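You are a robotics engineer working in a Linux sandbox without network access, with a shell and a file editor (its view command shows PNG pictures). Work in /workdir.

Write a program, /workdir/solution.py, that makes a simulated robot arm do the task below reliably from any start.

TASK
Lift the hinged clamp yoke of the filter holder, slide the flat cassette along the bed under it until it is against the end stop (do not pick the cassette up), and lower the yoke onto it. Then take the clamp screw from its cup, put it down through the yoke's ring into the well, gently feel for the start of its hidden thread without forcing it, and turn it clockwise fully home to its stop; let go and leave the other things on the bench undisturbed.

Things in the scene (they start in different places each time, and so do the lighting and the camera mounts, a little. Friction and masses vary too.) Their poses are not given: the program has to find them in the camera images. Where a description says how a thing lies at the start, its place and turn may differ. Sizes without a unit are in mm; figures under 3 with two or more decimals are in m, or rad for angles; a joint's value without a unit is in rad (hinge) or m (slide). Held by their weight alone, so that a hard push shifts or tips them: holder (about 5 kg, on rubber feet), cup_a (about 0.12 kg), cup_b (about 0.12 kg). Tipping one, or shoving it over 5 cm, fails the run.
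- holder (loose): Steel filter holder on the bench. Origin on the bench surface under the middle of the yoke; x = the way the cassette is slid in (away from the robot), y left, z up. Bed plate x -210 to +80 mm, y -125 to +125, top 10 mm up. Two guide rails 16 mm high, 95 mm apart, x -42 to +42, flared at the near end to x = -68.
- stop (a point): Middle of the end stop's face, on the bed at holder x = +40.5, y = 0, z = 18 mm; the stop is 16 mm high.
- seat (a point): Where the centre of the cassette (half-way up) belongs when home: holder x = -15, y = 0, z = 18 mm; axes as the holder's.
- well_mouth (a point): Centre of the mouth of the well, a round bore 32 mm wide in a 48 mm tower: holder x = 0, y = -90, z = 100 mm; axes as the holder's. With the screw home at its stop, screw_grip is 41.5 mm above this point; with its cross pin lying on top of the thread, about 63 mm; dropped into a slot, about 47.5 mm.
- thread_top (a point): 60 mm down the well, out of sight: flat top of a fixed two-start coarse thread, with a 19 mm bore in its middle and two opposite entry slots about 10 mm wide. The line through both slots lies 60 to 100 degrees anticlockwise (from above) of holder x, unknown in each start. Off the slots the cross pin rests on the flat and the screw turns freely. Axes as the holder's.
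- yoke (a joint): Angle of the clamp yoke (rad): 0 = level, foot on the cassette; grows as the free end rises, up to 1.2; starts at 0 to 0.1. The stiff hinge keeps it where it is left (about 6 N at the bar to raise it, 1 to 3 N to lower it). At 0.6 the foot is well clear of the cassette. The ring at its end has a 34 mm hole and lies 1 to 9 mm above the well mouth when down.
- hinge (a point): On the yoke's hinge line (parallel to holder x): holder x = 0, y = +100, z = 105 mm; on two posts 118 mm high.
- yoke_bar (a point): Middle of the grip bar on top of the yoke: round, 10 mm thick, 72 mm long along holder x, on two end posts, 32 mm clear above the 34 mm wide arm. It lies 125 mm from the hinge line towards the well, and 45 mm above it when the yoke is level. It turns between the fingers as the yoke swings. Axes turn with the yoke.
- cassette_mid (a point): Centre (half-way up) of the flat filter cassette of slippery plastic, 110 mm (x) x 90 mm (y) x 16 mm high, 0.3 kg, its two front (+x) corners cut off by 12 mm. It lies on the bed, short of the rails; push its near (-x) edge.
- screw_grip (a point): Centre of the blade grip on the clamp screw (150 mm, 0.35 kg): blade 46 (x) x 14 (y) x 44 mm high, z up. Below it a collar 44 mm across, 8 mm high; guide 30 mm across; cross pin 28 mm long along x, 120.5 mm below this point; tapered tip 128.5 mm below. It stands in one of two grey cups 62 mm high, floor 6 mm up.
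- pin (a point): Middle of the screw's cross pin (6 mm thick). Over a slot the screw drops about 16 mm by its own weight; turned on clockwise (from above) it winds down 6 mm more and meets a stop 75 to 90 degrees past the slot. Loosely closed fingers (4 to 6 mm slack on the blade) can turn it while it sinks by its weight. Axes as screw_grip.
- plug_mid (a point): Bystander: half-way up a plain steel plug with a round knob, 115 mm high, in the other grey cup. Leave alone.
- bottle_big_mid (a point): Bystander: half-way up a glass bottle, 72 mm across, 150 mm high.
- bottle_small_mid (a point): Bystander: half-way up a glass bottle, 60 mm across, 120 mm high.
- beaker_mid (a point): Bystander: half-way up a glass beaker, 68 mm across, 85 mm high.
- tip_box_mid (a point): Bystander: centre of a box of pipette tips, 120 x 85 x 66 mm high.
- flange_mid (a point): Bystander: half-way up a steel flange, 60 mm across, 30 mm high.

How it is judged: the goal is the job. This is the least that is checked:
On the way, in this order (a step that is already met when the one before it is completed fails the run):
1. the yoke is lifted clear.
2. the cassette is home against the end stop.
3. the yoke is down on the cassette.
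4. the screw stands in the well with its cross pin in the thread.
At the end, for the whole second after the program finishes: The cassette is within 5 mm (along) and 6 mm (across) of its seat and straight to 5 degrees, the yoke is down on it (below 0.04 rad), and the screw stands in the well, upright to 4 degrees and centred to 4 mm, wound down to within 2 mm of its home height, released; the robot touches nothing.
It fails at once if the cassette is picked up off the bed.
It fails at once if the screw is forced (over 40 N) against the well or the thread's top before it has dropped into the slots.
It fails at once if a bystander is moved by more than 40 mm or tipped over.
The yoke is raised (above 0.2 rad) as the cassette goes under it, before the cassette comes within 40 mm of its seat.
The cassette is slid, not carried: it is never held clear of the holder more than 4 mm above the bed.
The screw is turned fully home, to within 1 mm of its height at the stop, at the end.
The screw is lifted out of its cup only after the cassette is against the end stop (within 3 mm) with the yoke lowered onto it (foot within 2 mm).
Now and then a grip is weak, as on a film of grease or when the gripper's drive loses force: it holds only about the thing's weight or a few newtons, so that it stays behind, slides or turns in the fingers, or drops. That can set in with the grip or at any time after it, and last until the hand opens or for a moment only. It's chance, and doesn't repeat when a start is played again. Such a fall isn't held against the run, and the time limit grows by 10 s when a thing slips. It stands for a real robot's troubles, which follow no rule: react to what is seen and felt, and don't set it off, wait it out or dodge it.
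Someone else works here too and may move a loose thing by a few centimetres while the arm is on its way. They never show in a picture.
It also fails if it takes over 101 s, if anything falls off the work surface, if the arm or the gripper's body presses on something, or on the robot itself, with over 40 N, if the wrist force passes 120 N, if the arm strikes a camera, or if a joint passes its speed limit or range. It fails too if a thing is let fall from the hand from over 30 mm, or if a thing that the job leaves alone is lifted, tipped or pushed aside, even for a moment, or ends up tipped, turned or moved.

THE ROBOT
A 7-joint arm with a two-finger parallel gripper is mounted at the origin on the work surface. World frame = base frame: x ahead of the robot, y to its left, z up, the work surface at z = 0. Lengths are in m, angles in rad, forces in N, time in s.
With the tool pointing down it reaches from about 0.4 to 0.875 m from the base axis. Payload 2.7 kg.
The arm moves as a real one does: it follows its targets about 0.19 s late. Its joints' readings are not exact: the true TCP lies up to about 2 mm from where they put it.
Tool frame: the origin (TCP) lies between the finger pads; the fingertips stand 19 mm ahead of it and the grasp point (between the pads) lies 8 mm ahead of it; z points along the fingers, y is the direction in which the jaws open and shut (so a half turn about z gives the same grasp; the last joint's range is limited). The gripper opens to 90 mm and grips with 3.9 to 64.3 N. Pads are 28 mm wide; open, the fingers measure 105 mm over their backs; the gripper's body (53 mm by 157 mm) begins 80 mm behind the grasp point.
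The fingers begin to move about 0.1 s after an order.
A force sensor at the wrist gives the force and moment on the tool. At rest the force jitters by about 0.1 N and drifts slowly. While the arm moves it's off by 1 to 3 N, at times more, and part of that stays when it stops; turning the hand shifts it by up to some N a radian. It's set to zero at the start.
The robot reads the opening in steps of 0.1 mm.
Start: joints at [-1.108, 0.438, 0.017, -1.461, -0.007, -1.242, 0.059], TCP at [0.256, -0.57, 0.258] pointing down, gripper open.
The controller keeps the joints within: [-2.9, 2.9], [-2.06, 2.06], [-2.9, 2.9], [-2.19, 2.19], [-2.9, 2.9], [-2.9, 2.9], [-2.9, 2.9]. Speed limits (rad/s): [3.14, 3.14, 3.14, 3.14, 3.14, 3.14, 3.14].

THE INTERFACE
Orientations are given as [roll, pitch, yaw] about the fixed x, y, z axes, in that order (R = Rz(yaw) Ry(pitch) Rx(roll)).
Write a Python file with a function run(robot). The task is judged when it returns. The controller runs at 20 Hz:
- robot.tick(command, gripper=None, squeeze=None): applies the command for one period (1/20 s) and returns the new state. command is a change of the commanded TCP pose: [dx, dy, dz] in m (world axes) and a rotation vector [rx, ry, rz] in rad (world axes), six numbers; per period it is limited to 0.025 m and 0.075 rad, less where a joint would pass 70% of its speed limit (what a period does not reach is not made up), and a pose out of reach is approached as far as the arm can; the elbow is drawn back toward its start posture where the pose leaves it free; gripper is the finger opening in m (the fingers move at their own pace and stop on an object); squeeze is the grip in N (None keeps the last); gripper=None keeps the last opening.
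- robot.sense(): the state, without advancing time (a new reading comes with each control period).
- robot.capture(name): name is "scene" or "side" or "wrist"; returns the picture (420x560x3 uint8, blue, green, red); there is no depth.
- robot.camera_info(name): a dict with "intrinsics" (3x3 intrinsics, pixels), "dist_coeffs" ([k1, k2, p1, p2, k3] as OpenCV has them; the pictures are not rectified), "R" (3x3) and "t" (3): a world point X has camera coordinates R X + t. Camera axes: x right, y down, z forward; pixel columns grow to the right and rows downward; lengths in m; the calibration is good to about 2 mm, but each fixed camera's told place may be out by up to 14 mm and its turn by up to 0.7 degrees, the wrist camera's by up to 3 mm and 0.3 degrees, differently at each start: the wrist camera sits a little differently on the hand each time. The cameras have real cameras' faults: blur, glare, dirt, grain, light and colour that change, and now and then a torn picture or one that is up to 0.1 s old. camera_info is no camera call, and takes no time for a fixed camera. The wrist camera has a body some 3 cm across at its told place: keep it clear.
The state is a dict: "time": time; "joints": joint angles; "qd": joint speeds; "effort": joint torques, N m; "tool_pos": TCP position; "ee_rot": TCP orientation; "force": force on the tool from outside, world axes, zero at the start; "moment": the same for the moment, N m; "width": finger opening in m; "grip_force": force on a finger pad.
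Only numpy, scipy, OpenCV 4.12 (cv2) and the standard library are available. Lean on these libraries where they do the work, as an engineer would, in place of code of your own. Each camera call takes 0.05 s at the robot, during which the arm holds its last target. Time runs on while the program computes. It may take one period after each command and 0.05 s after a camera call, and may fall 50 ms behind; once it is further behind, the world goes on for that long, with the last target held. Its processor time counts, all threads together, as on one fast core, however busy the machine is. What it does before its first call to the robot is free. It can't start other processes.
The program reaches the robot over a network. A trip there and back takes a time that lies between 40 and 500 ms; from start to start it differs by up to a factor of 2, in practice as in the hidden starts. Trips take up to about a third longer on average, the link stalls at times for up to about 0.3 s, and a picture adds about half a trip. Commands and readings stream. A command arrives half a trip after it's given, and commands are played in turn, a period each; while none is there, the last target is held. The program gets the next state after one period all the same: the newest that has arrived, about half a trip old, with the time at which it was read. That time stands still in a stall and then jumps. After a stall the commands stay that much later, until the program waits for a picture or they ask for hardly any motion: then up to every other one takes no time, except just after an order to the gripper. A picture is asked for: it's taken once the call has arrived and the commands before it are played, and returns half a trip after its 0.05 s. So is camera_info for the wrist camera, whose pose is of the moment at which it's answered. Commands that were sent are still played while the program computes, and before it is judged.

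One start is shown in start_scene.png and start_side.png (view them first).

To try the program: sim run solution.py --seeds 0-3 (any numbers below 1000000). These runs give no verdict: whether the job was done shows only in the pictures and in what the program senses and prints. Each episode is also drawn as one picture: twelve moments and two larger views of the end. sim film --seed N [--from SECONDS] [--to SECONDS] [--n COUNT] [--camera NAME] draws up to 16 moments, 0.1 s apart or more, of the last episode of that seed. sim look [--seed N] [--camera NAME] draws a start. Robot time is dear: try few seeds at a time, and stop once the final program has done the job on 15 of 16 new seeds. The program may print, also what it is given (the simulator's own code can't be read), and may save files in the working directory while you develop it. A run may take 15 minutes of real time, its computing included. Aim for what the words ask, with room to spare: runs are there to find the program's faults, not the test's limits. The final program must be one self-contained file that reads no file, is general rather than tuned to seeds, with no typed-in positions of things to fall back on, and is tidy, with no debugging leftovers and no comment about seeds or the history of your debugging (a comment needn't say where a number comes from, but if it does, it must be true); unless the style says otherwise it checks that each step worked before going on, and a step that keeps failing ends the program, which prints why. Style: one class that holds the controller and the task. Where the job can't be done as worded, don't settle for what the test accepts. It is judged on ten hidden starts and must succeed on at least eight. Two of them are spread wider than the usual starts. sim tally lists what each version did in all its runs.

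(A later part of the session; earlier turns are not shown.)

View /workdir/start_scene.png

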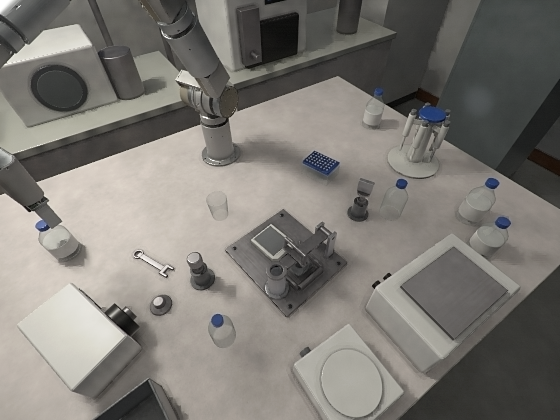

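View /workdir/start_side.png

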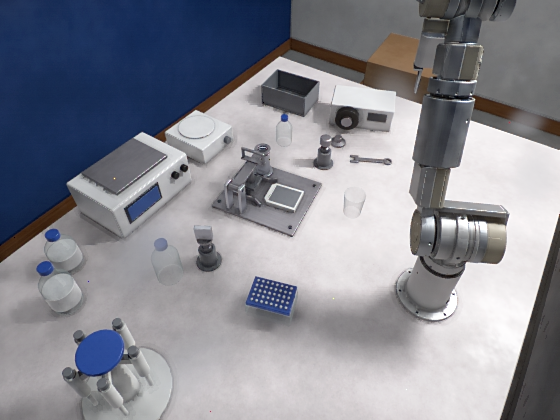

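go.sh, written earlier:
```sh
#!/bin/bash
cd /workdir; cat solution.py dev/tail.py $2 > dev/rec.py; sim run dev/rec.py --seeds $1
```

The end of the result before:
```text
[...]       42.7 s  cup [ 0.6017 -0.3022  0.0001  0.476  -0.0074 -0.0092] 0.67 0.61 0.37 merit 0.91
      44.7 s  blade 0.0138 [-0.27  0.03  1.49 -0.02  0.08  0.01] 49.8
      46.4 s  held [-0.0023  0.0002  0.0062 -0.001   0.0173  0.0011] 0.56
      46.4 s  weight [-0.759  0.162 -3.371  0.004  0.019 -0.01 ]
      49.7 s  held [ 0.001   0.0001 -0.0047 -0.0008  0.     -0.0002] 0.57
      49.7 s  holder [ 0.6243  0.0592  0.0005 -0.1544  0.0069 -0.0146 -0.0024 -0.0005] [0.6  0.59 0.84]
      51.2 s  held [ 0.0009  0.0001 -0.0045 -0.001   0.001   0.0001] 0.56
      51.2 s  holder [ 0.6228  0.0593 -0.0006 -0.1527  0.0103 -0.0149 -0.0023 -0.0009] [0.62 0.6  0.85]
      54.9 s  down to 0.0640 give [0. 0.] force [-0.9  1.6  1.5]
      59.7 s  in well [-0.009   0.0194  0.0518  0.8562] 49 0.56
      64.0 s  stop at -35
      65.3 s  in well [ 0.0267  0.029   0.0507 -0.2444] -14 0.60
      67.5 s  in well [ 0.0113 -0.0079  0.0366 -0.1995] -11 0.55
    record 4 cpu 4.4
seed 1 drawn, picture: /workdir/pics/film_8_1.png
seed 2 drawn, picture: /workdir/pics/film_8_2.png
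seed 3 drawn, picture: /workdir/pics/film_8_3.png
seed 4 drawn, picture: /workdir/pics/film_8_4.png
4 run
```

```bash
cd /workdir && export OPENBLAS_NUM_THREADS=1; cat > dev/lay.py <<'E'
def DEV(task):
    def go():
        task.calibrate_camera(); task.survey(); task.pick_screw()
        y=task.q[5]
        task.travel(task.above(0.31), (0.45,0.22,0.31,0,0,0.5),(0.45,0.22,0.18,0,0,0.5),speed=0.25)
        tip=np.array([0.45,0.22,0.006])
        def at(a):
            q=np.r_[0,0,0,-a*np.sin(0.5),a*np.cos(0.5),0.5]; q[:3]=tip-apply(tool_pose(q),(0,0,0.1315)); return q
        task.travel(at(0)+(0,0,.02,0,0,0),*[at(a) for a in np.linspace(0.1,0.9,6)],speed=0.1,turn_rate=0.6)
        task.settle(); task.set_fingers(0.085); task.hold(1.0)
        task.travel(task.q+(0,0,0.1,0,0,0),(0.45,0.2,0.25,0,0,0.5)); task.look()
        task.travel((0.43,0.21,0.12,0,0,0.5)); task.look()
        task.travel((0.5,0.17,0.12,0,0,2.0)); task.look()
    task.run=go
E
dev/go.sh 0 dev/lay.py | tail -8; python3 - <<'E'
import sys; sys.path.insert(0,'dev')
from rv import *
V=load(6)['views']
sheet([draw(mk(v),[],2,(40,520,0,350)) for v in V[-3:]],2)
E
```

View /workdir/pics/a.png

```text
       6.9 s  cup [ 0.3669  0.2151  0.      2.3347 -0.007   0.0029] 0.62 0.61 0.33 merit 0.89
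       8.4 s  cup [ 0.3671  0.2157  0.0002  2.3502 -0.0036  0.0053] 0.60 0.62 0.35 merit 0.88
      10.5 s  blade 0.0138 [ 0.8   1.17  2.28  0.24 -0.26  0.  ] 49.7
      12.2 s  held [ 0.0015 -0.     -0.001  -0.0009  0.0016  0.    ] 0.58
      12.2 s  weight [ 0.08   0.266 -3.42   0.006 -0.003 -0.002]
    record 6 cpu 1.9
seed 0 drawn, picture: /workdir/pics/film_9_0.png
1 run
```

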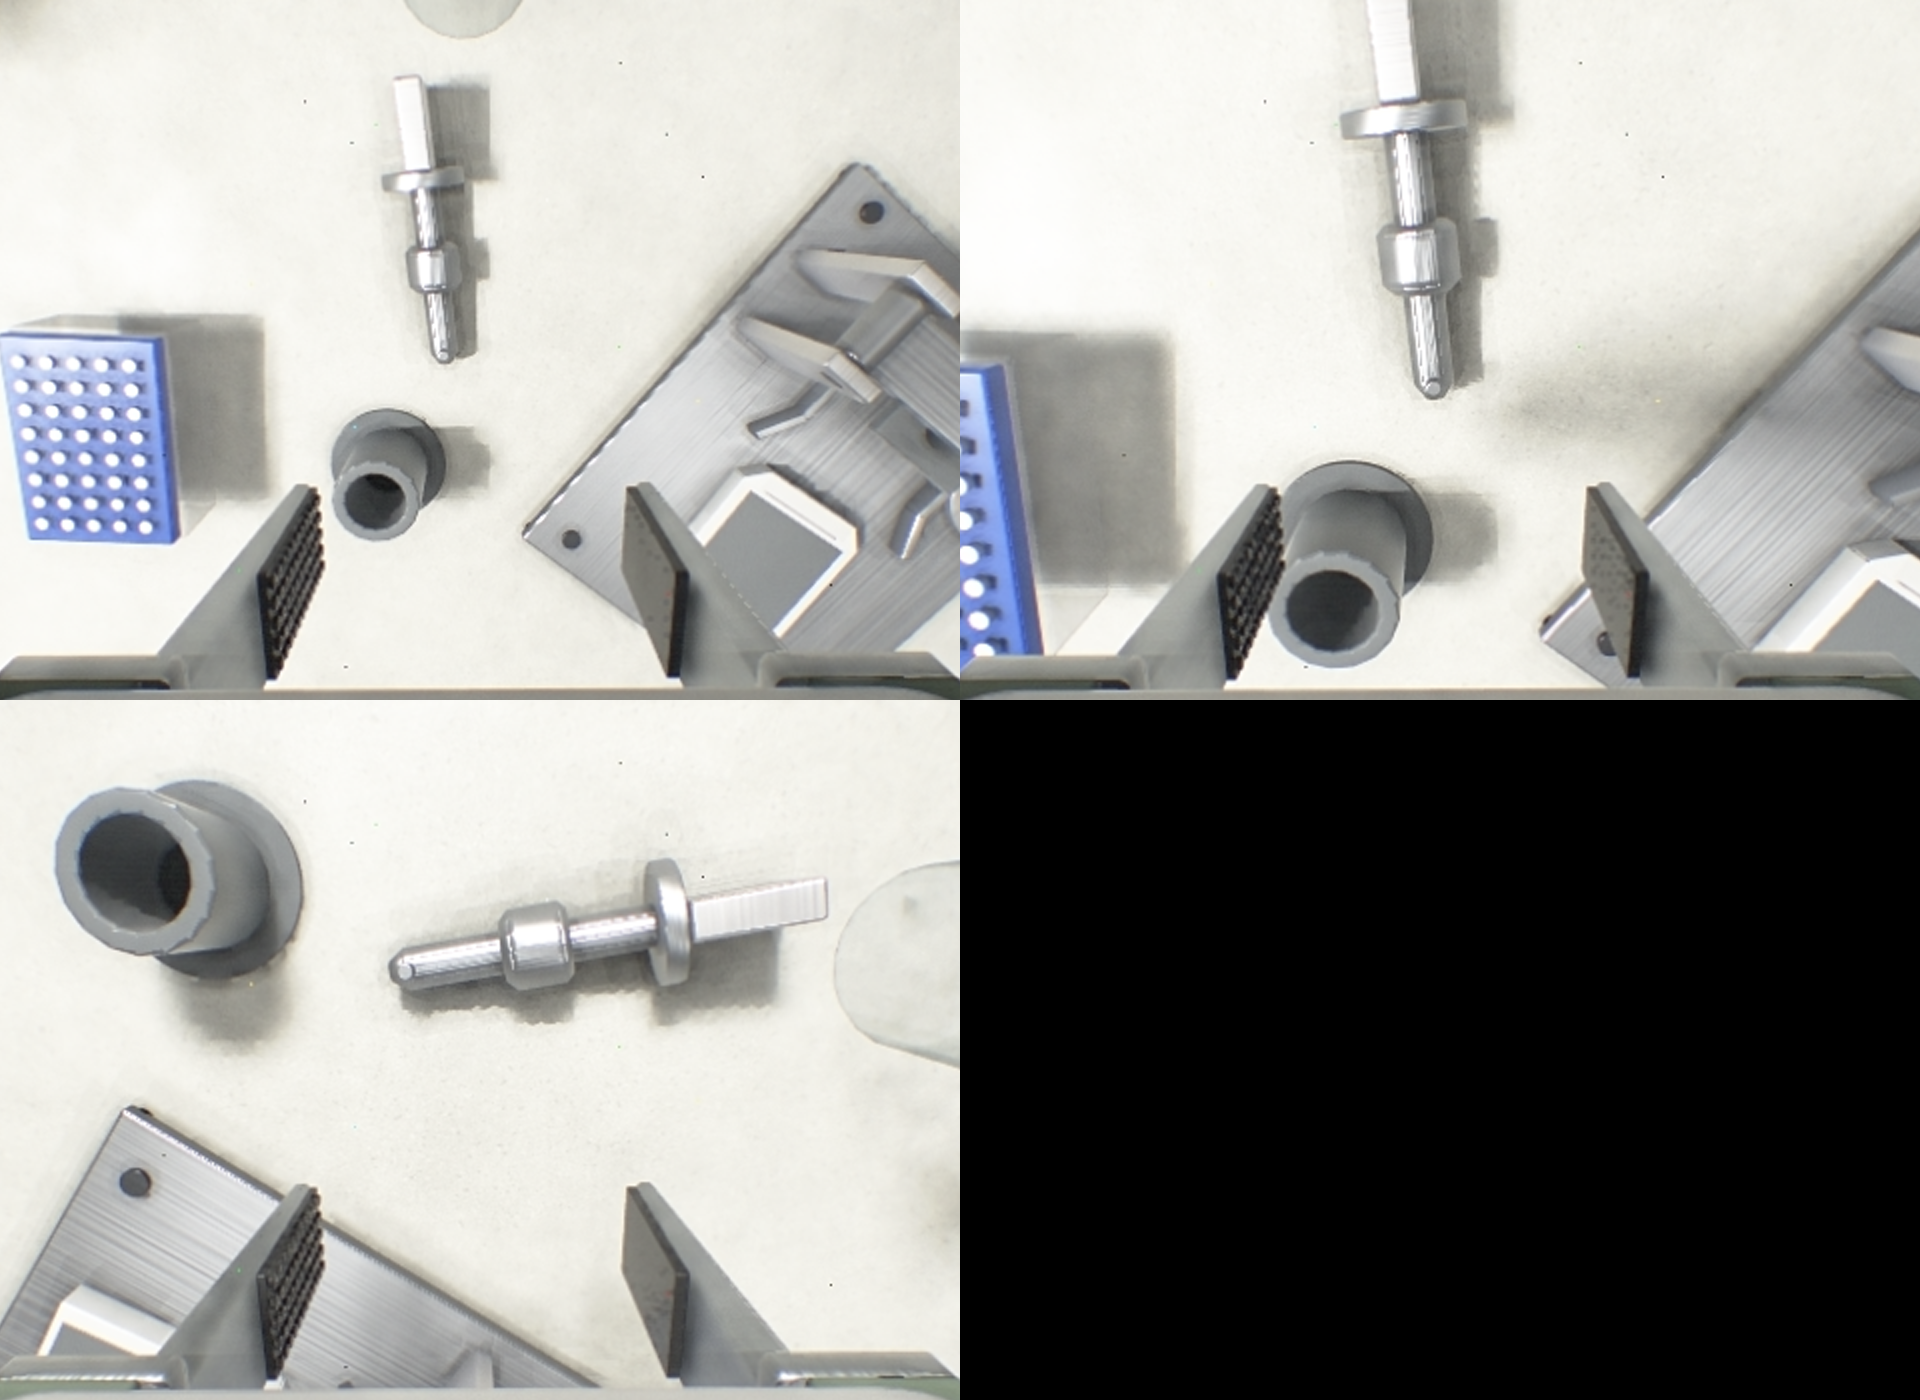

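```bash
cd /workdir && export OPENBLAS_NUM_THREADS=1; cat > dev/dims4.py <<'E'
from rv import *
V=[mk(r) for r in load(6)['views'][-3:]]
def bk(v,u,w,z):
    T=np.linalg.inv(v.from_world); d=T[:3,:3]@np.linalg.inv(v.K)@[u,w,1]; return T[:3,3]+d*(z-T[2,3])/d[2]
v=V[2]; a=bk(v,40+760/2,(908-700)/2,.046); b=bk(v,40+405/2,(970-700)/2,.028); h=np.arctan2(*(a-b)[1::-1])
print(a,b,np.linalg.norm(a-b))
D=dict(bx=22.7,by=6.7,bz=21.8,cr=21.8,c0=-30,c1=-22,nr=8,gr=15,g1=-60,g0=-78,gc=12,g2=-57,g3=-81,sr=8,s0=-122)
@lru_cache(100)
def M(t):
    d=SimpleNamespace(**dict(zip(D,t)));k=dict(step=2.137)
    return union(box(-d.bx,d.bx,-d.by,d.by,d.c1,d.bz,**k),cylinder(0,0,d.cr,d.c0,d.c1,**k),cylinder(0,0,d.nr,d.g2,d.c0,caps=(),**k),cylinder(0,0,d.gr,d.g0,d.g1,**k),cylinder(0,0,d.gc+.1,d.g3,d.g2,**k),cylinder(0,0,d.sr,d.s0,d.g3,caps=(0,),**k),cylinder(0,-120.5,3,-14,14,axis='x',**k))
sc=lambda x:[(M(tuple(x[6:])),pose(*x[:3],yaw=x[3])@pose(pitch=np.pi/2-x[4])@pose(yaw=x[5]))]
ims=[]
for v in V[::-1]:
    x=np.r_[a[:2],.0245,h,.085,0,list(D.values())] if v is V[2] else x
    x[:4]=best(v,varying(sc,x,[0,1,2,3]),[x[:4]],grid(span(.005,.0005),span(.005,.0005),[0],span(.04,.01)),slack=1)
    x,q=refine(v,sc,x,[.003,.003,.0003,.02,.003,.03]+[1.5]*len(D),(3,2,2,1.5,1.5));print(x[:6],q,{k:round(float(c),1) for k,c in zip(D,x[6:])})
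    if v is V[2]: ims+=[draw(v,[],6,(220,470,60,165)),draw(v,sc(x),6,(220,470,60,165))]
sheet(ims,1)
E
python3 dev/dims4.py
```

View /workdir/pics/a.png

```text
[0.5493 0.289  0.046 ] [0.45  0.22  0.028] 0.12223080504634251
[0.55   0.2892 0.0245 0.6082 0.0852 0.0135] [0.544] {'bx': 22.7, 'by': 6.7, 'bz': 21.8, 'cr': 21.8, 'c0': -30.0, 'c1': -22.0, 'nr': 8.0, 'gr': 15.0, 'g1': -60.0, 'g0': -78.0, 'gc': 12.0, 'g2': -57.0, 'g3': -81.0, 'sr': 8.0, 's0': -122.0}
[0.5508 0.2891 0.0245 0.6038 0.0852 0.0139] [0.5123] {'bx': 22.7, 'by': 6.7, 'bz': 21.8, 'cr': 21.8, 'c0': -30.0, 'c1': -22.0, 'nr': 8.0, 'gr': 15.0, 'g1': -60.0, 'g0': -78.0, 'gc': 12.0, 'g2': -57.0, 'g3': -81.0, 'sr': 8.0, 's0': -122.0}
[0.5504 0.2892 0.0245 0.6052 0.0852 0.0049] [0.4997] {'bx': 22.7, 'by': 6.7, 'bz': 21.8, 'cr': 21.8, 'c0': -30.0, 'c1': -22.0, 'nr': 8.0, 'gr': 15.0, 'g1': -60.0, 'g0': -78.0, 'gc': 12.0, 'g2': -57.0, 'g3': -81.0, 'sr': 8.0, 's0': -122.0}
```

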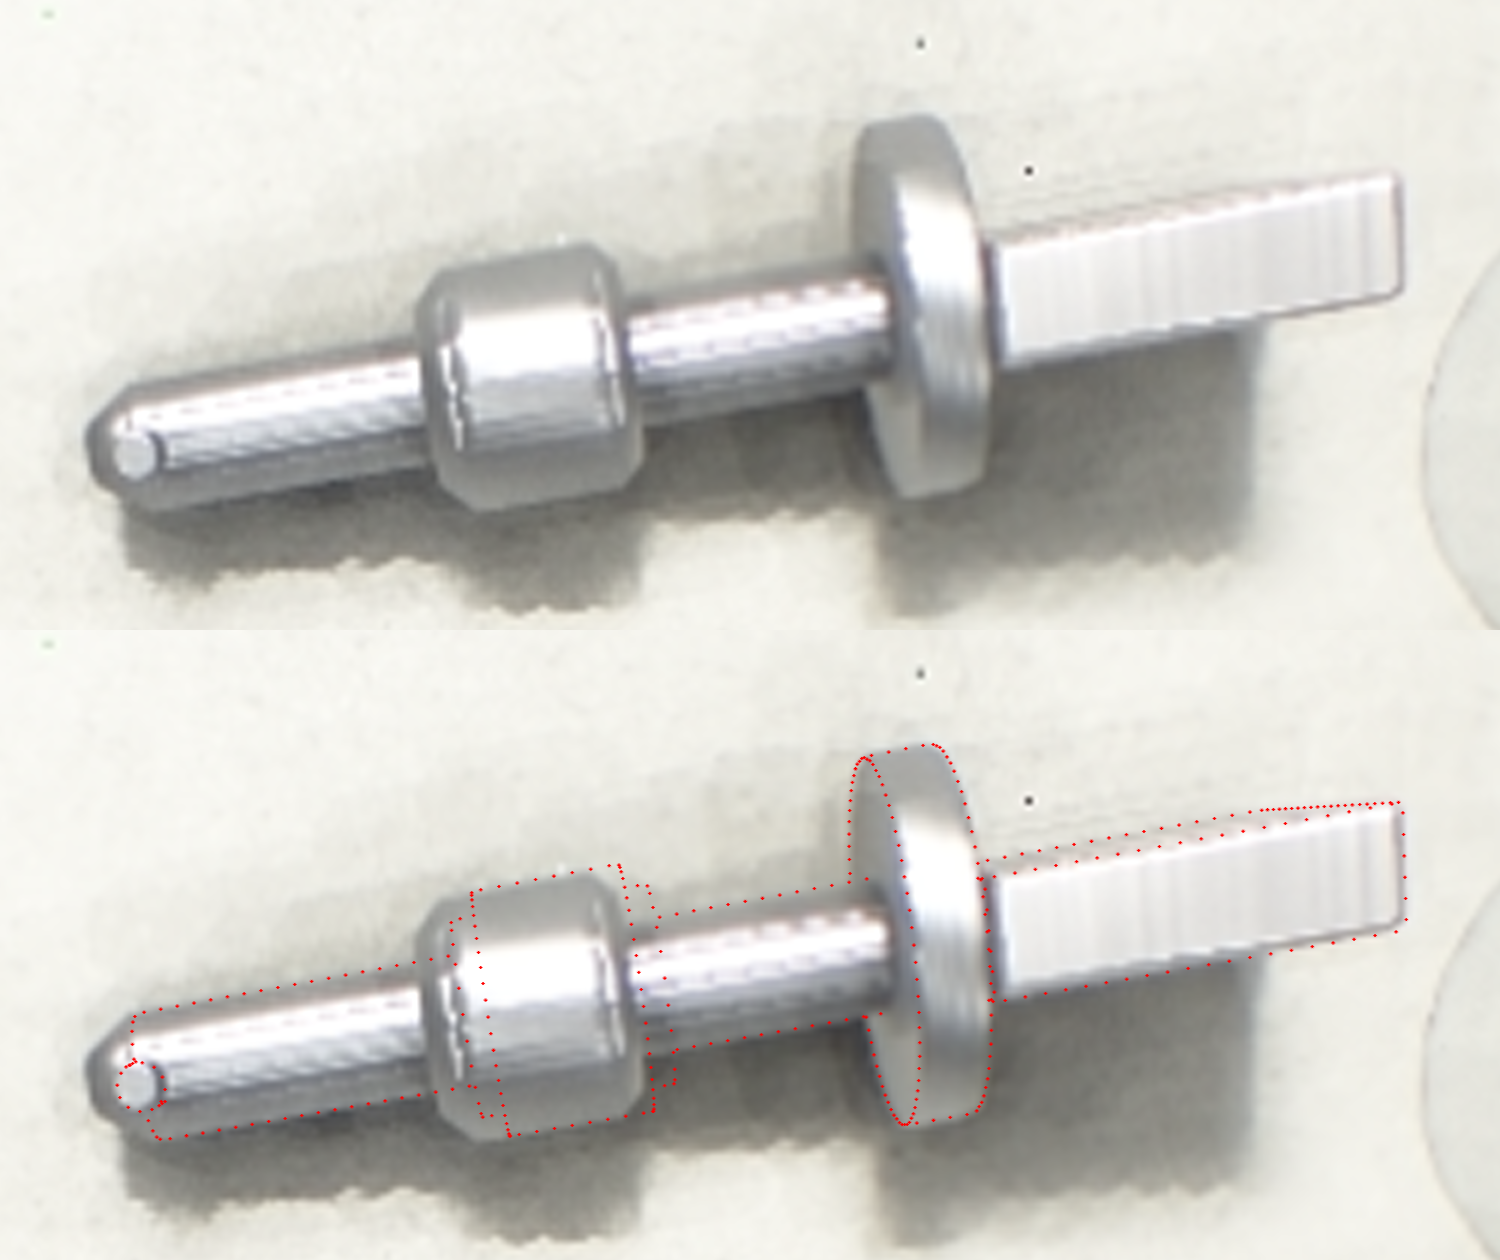

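```bash
cd /workdir && export OPENBLAS_NUM_THREADS=1; python3 - <<'E'
import sys; sys.path.insert(0,'dev')
from ed import *
between("SCREW = union(","FULL_CUP",'''SCREW = union(box(-22.6, 22.6, -6.6, 6.6, -22, 21.7, step=2.5), cylinder(0, 0, 21.8, -29.7, -22.3),
              cylinder(0, 0, 8, -60, -30, caps=()), cylinder(0, 0, 15, -81.3, -63.5, step=2),
              cylinder(0, 0, 8, -122.5, -81, caps=(0,)), cylinder(0, -120.5, 3, -14, 14, axis="x", step=2, weight=2))
''')
save()
E
cat > dev/t1.py <<'E'
from rv import *
ims=[]
for n in map(int,sys.argv[1:]):
    R=load(n)
    for i,r in enumerate(R['views']):
        if abs(r['state']['width']-.0138)>.001: continue
        v=mk(r); v.gradient[int(project(v,apply(v.hand[0][1],[(0.0265,0,-0.0845)]))[0,1])-3:]=0
        sc=lambda x:[(SCREW, v.tool @ pose(*x) @ pose(roll=np.pi))]
        tr,s=scan(v, sc, grid([0], [0], [0.006, 0.021], [0], span(0.16, 0.08), [0]),grid(span(0.006, 0.001), [0], span(0.007, 0.001), [0], span(0.04, 0.005), [0]), slack=1)
        x0=tr[np.argmax(s)]
        x,q=refine(v,sc,x0,(0.003, 0.0007, 0.003, 0.004, 0.03, 0.005), (2, 1.5, 1.5))
        pin=apply(pose(*x),(0,0,.1205))
        print(n,i,x0[[0,2,4]],s.max().round(3),x[[0,2,4]],q,'pin',(pin*1000).round(1))
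        ims.append(draw(v,sc(x),5,(250,305,180,350),f'{n} {i}'))
sheet(ims[:14],7)
E
python3 dev/t1.py 1 2 3 4 5 6
```

View /workdir/pics/a.png

```text
1 12 [-0.001  0.006  0.005] 0.377 [-0.001   0.0051  0.0024] [0.5965] pin [ -0.8   0.4 125.6]
1 13 [-0.003  0.01   0.005] 0.298 [-0.0029  0.0101  0.0099] [0.4955] pin [ -1.7   0.3 130.6]
1 14 [-0.001  0.006  0.005] 0.306 [-0.0011  0.0055  0.0026] [0.516] pin [ -0.8   0.3 126. ]
2 12 [-0.002  0.002  0.025] 0.37 [-0.002   0.0022  0.0172] [0.5441] pin [  0.1   0.1 122.7]
2 13 [-0.004  0.008  0.02 ] 0.292 [-0.0034  0.0066  0.0167] [0.4583] pin [ -1.4   0.1 127.1]
2 14 [-0.005  0.01   0.025] 0.297 [-0.0045  0.0095  0.0255] [0.4817] pin [ -1.4   0.1 130. ]
3 12 [-0.001  0.006  0.01 ] 0.345 [-0.0015  0.0064  0.0115] [0.5565] pin [ -0.1  -0.6 126.9]
3 13 [0.    0.004 0.005] 0.297 [0.     0.0039 0.0013] [0.4662] pin [  0.2  -0.2 124.4]
3 14 [0.    0.004 0.005] 0.295 [0.0001 0.0039 0.0031] [0.4916] pin [  0.4  -0.4 124.4]
4 12 [-0.003  0.008  0.015] 0.358 [-0.003   0.0074  0.0113] [0.5607] pin [ -1.6   0.5 127.9]
4 13 [-0.001  0.002  0.005] 0.318 [-0.0008  0.0011  0.0043] [0.5022] pin [ -0.3   0.3 121.6]
4 14 [ 0.003  0.002 -0.19 ] 0.299 [ 0.0035  0.0016 -0.1977] [0.5092] pin [-20.2  -0.  119.8]
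5 12 [ 0.     0.008 -0.005] 0.369 [ 0.0002  0.0075 -0.0067] [0.5798] pin [ -0.6  -0.1 127.9]
5 13 [-0.001  0.009  0.01 ] 0.328 [-0.0005  0.0085  0.0025] [0.5897] pin [ -0.2  -0.2 129. ]
5 14 [0.    0.008 0.005] 0.331 [-0.0001  0.0079 -0.0028] [0.5864] pin [ -0.4  -0.1 128.4]
5 15 [ 0.     0.008 -0.005] 0.333 [-0.      0.0078 -0.003 ] [0.5922] pin [ -0.4  -0.2 128.3]
5 16 [ 0.     0.008 -0.005] 0.333 [ 0.      0.0078 -0.0037] [0.5865] pin [ -0.4  -0.1 128.3]
6 5 [-0.001  0.004  0.01 ] 0.383 [-0.0007  0.0041  0.0002] [0.6162] pin [ -0.7   0.3 124.6]
```

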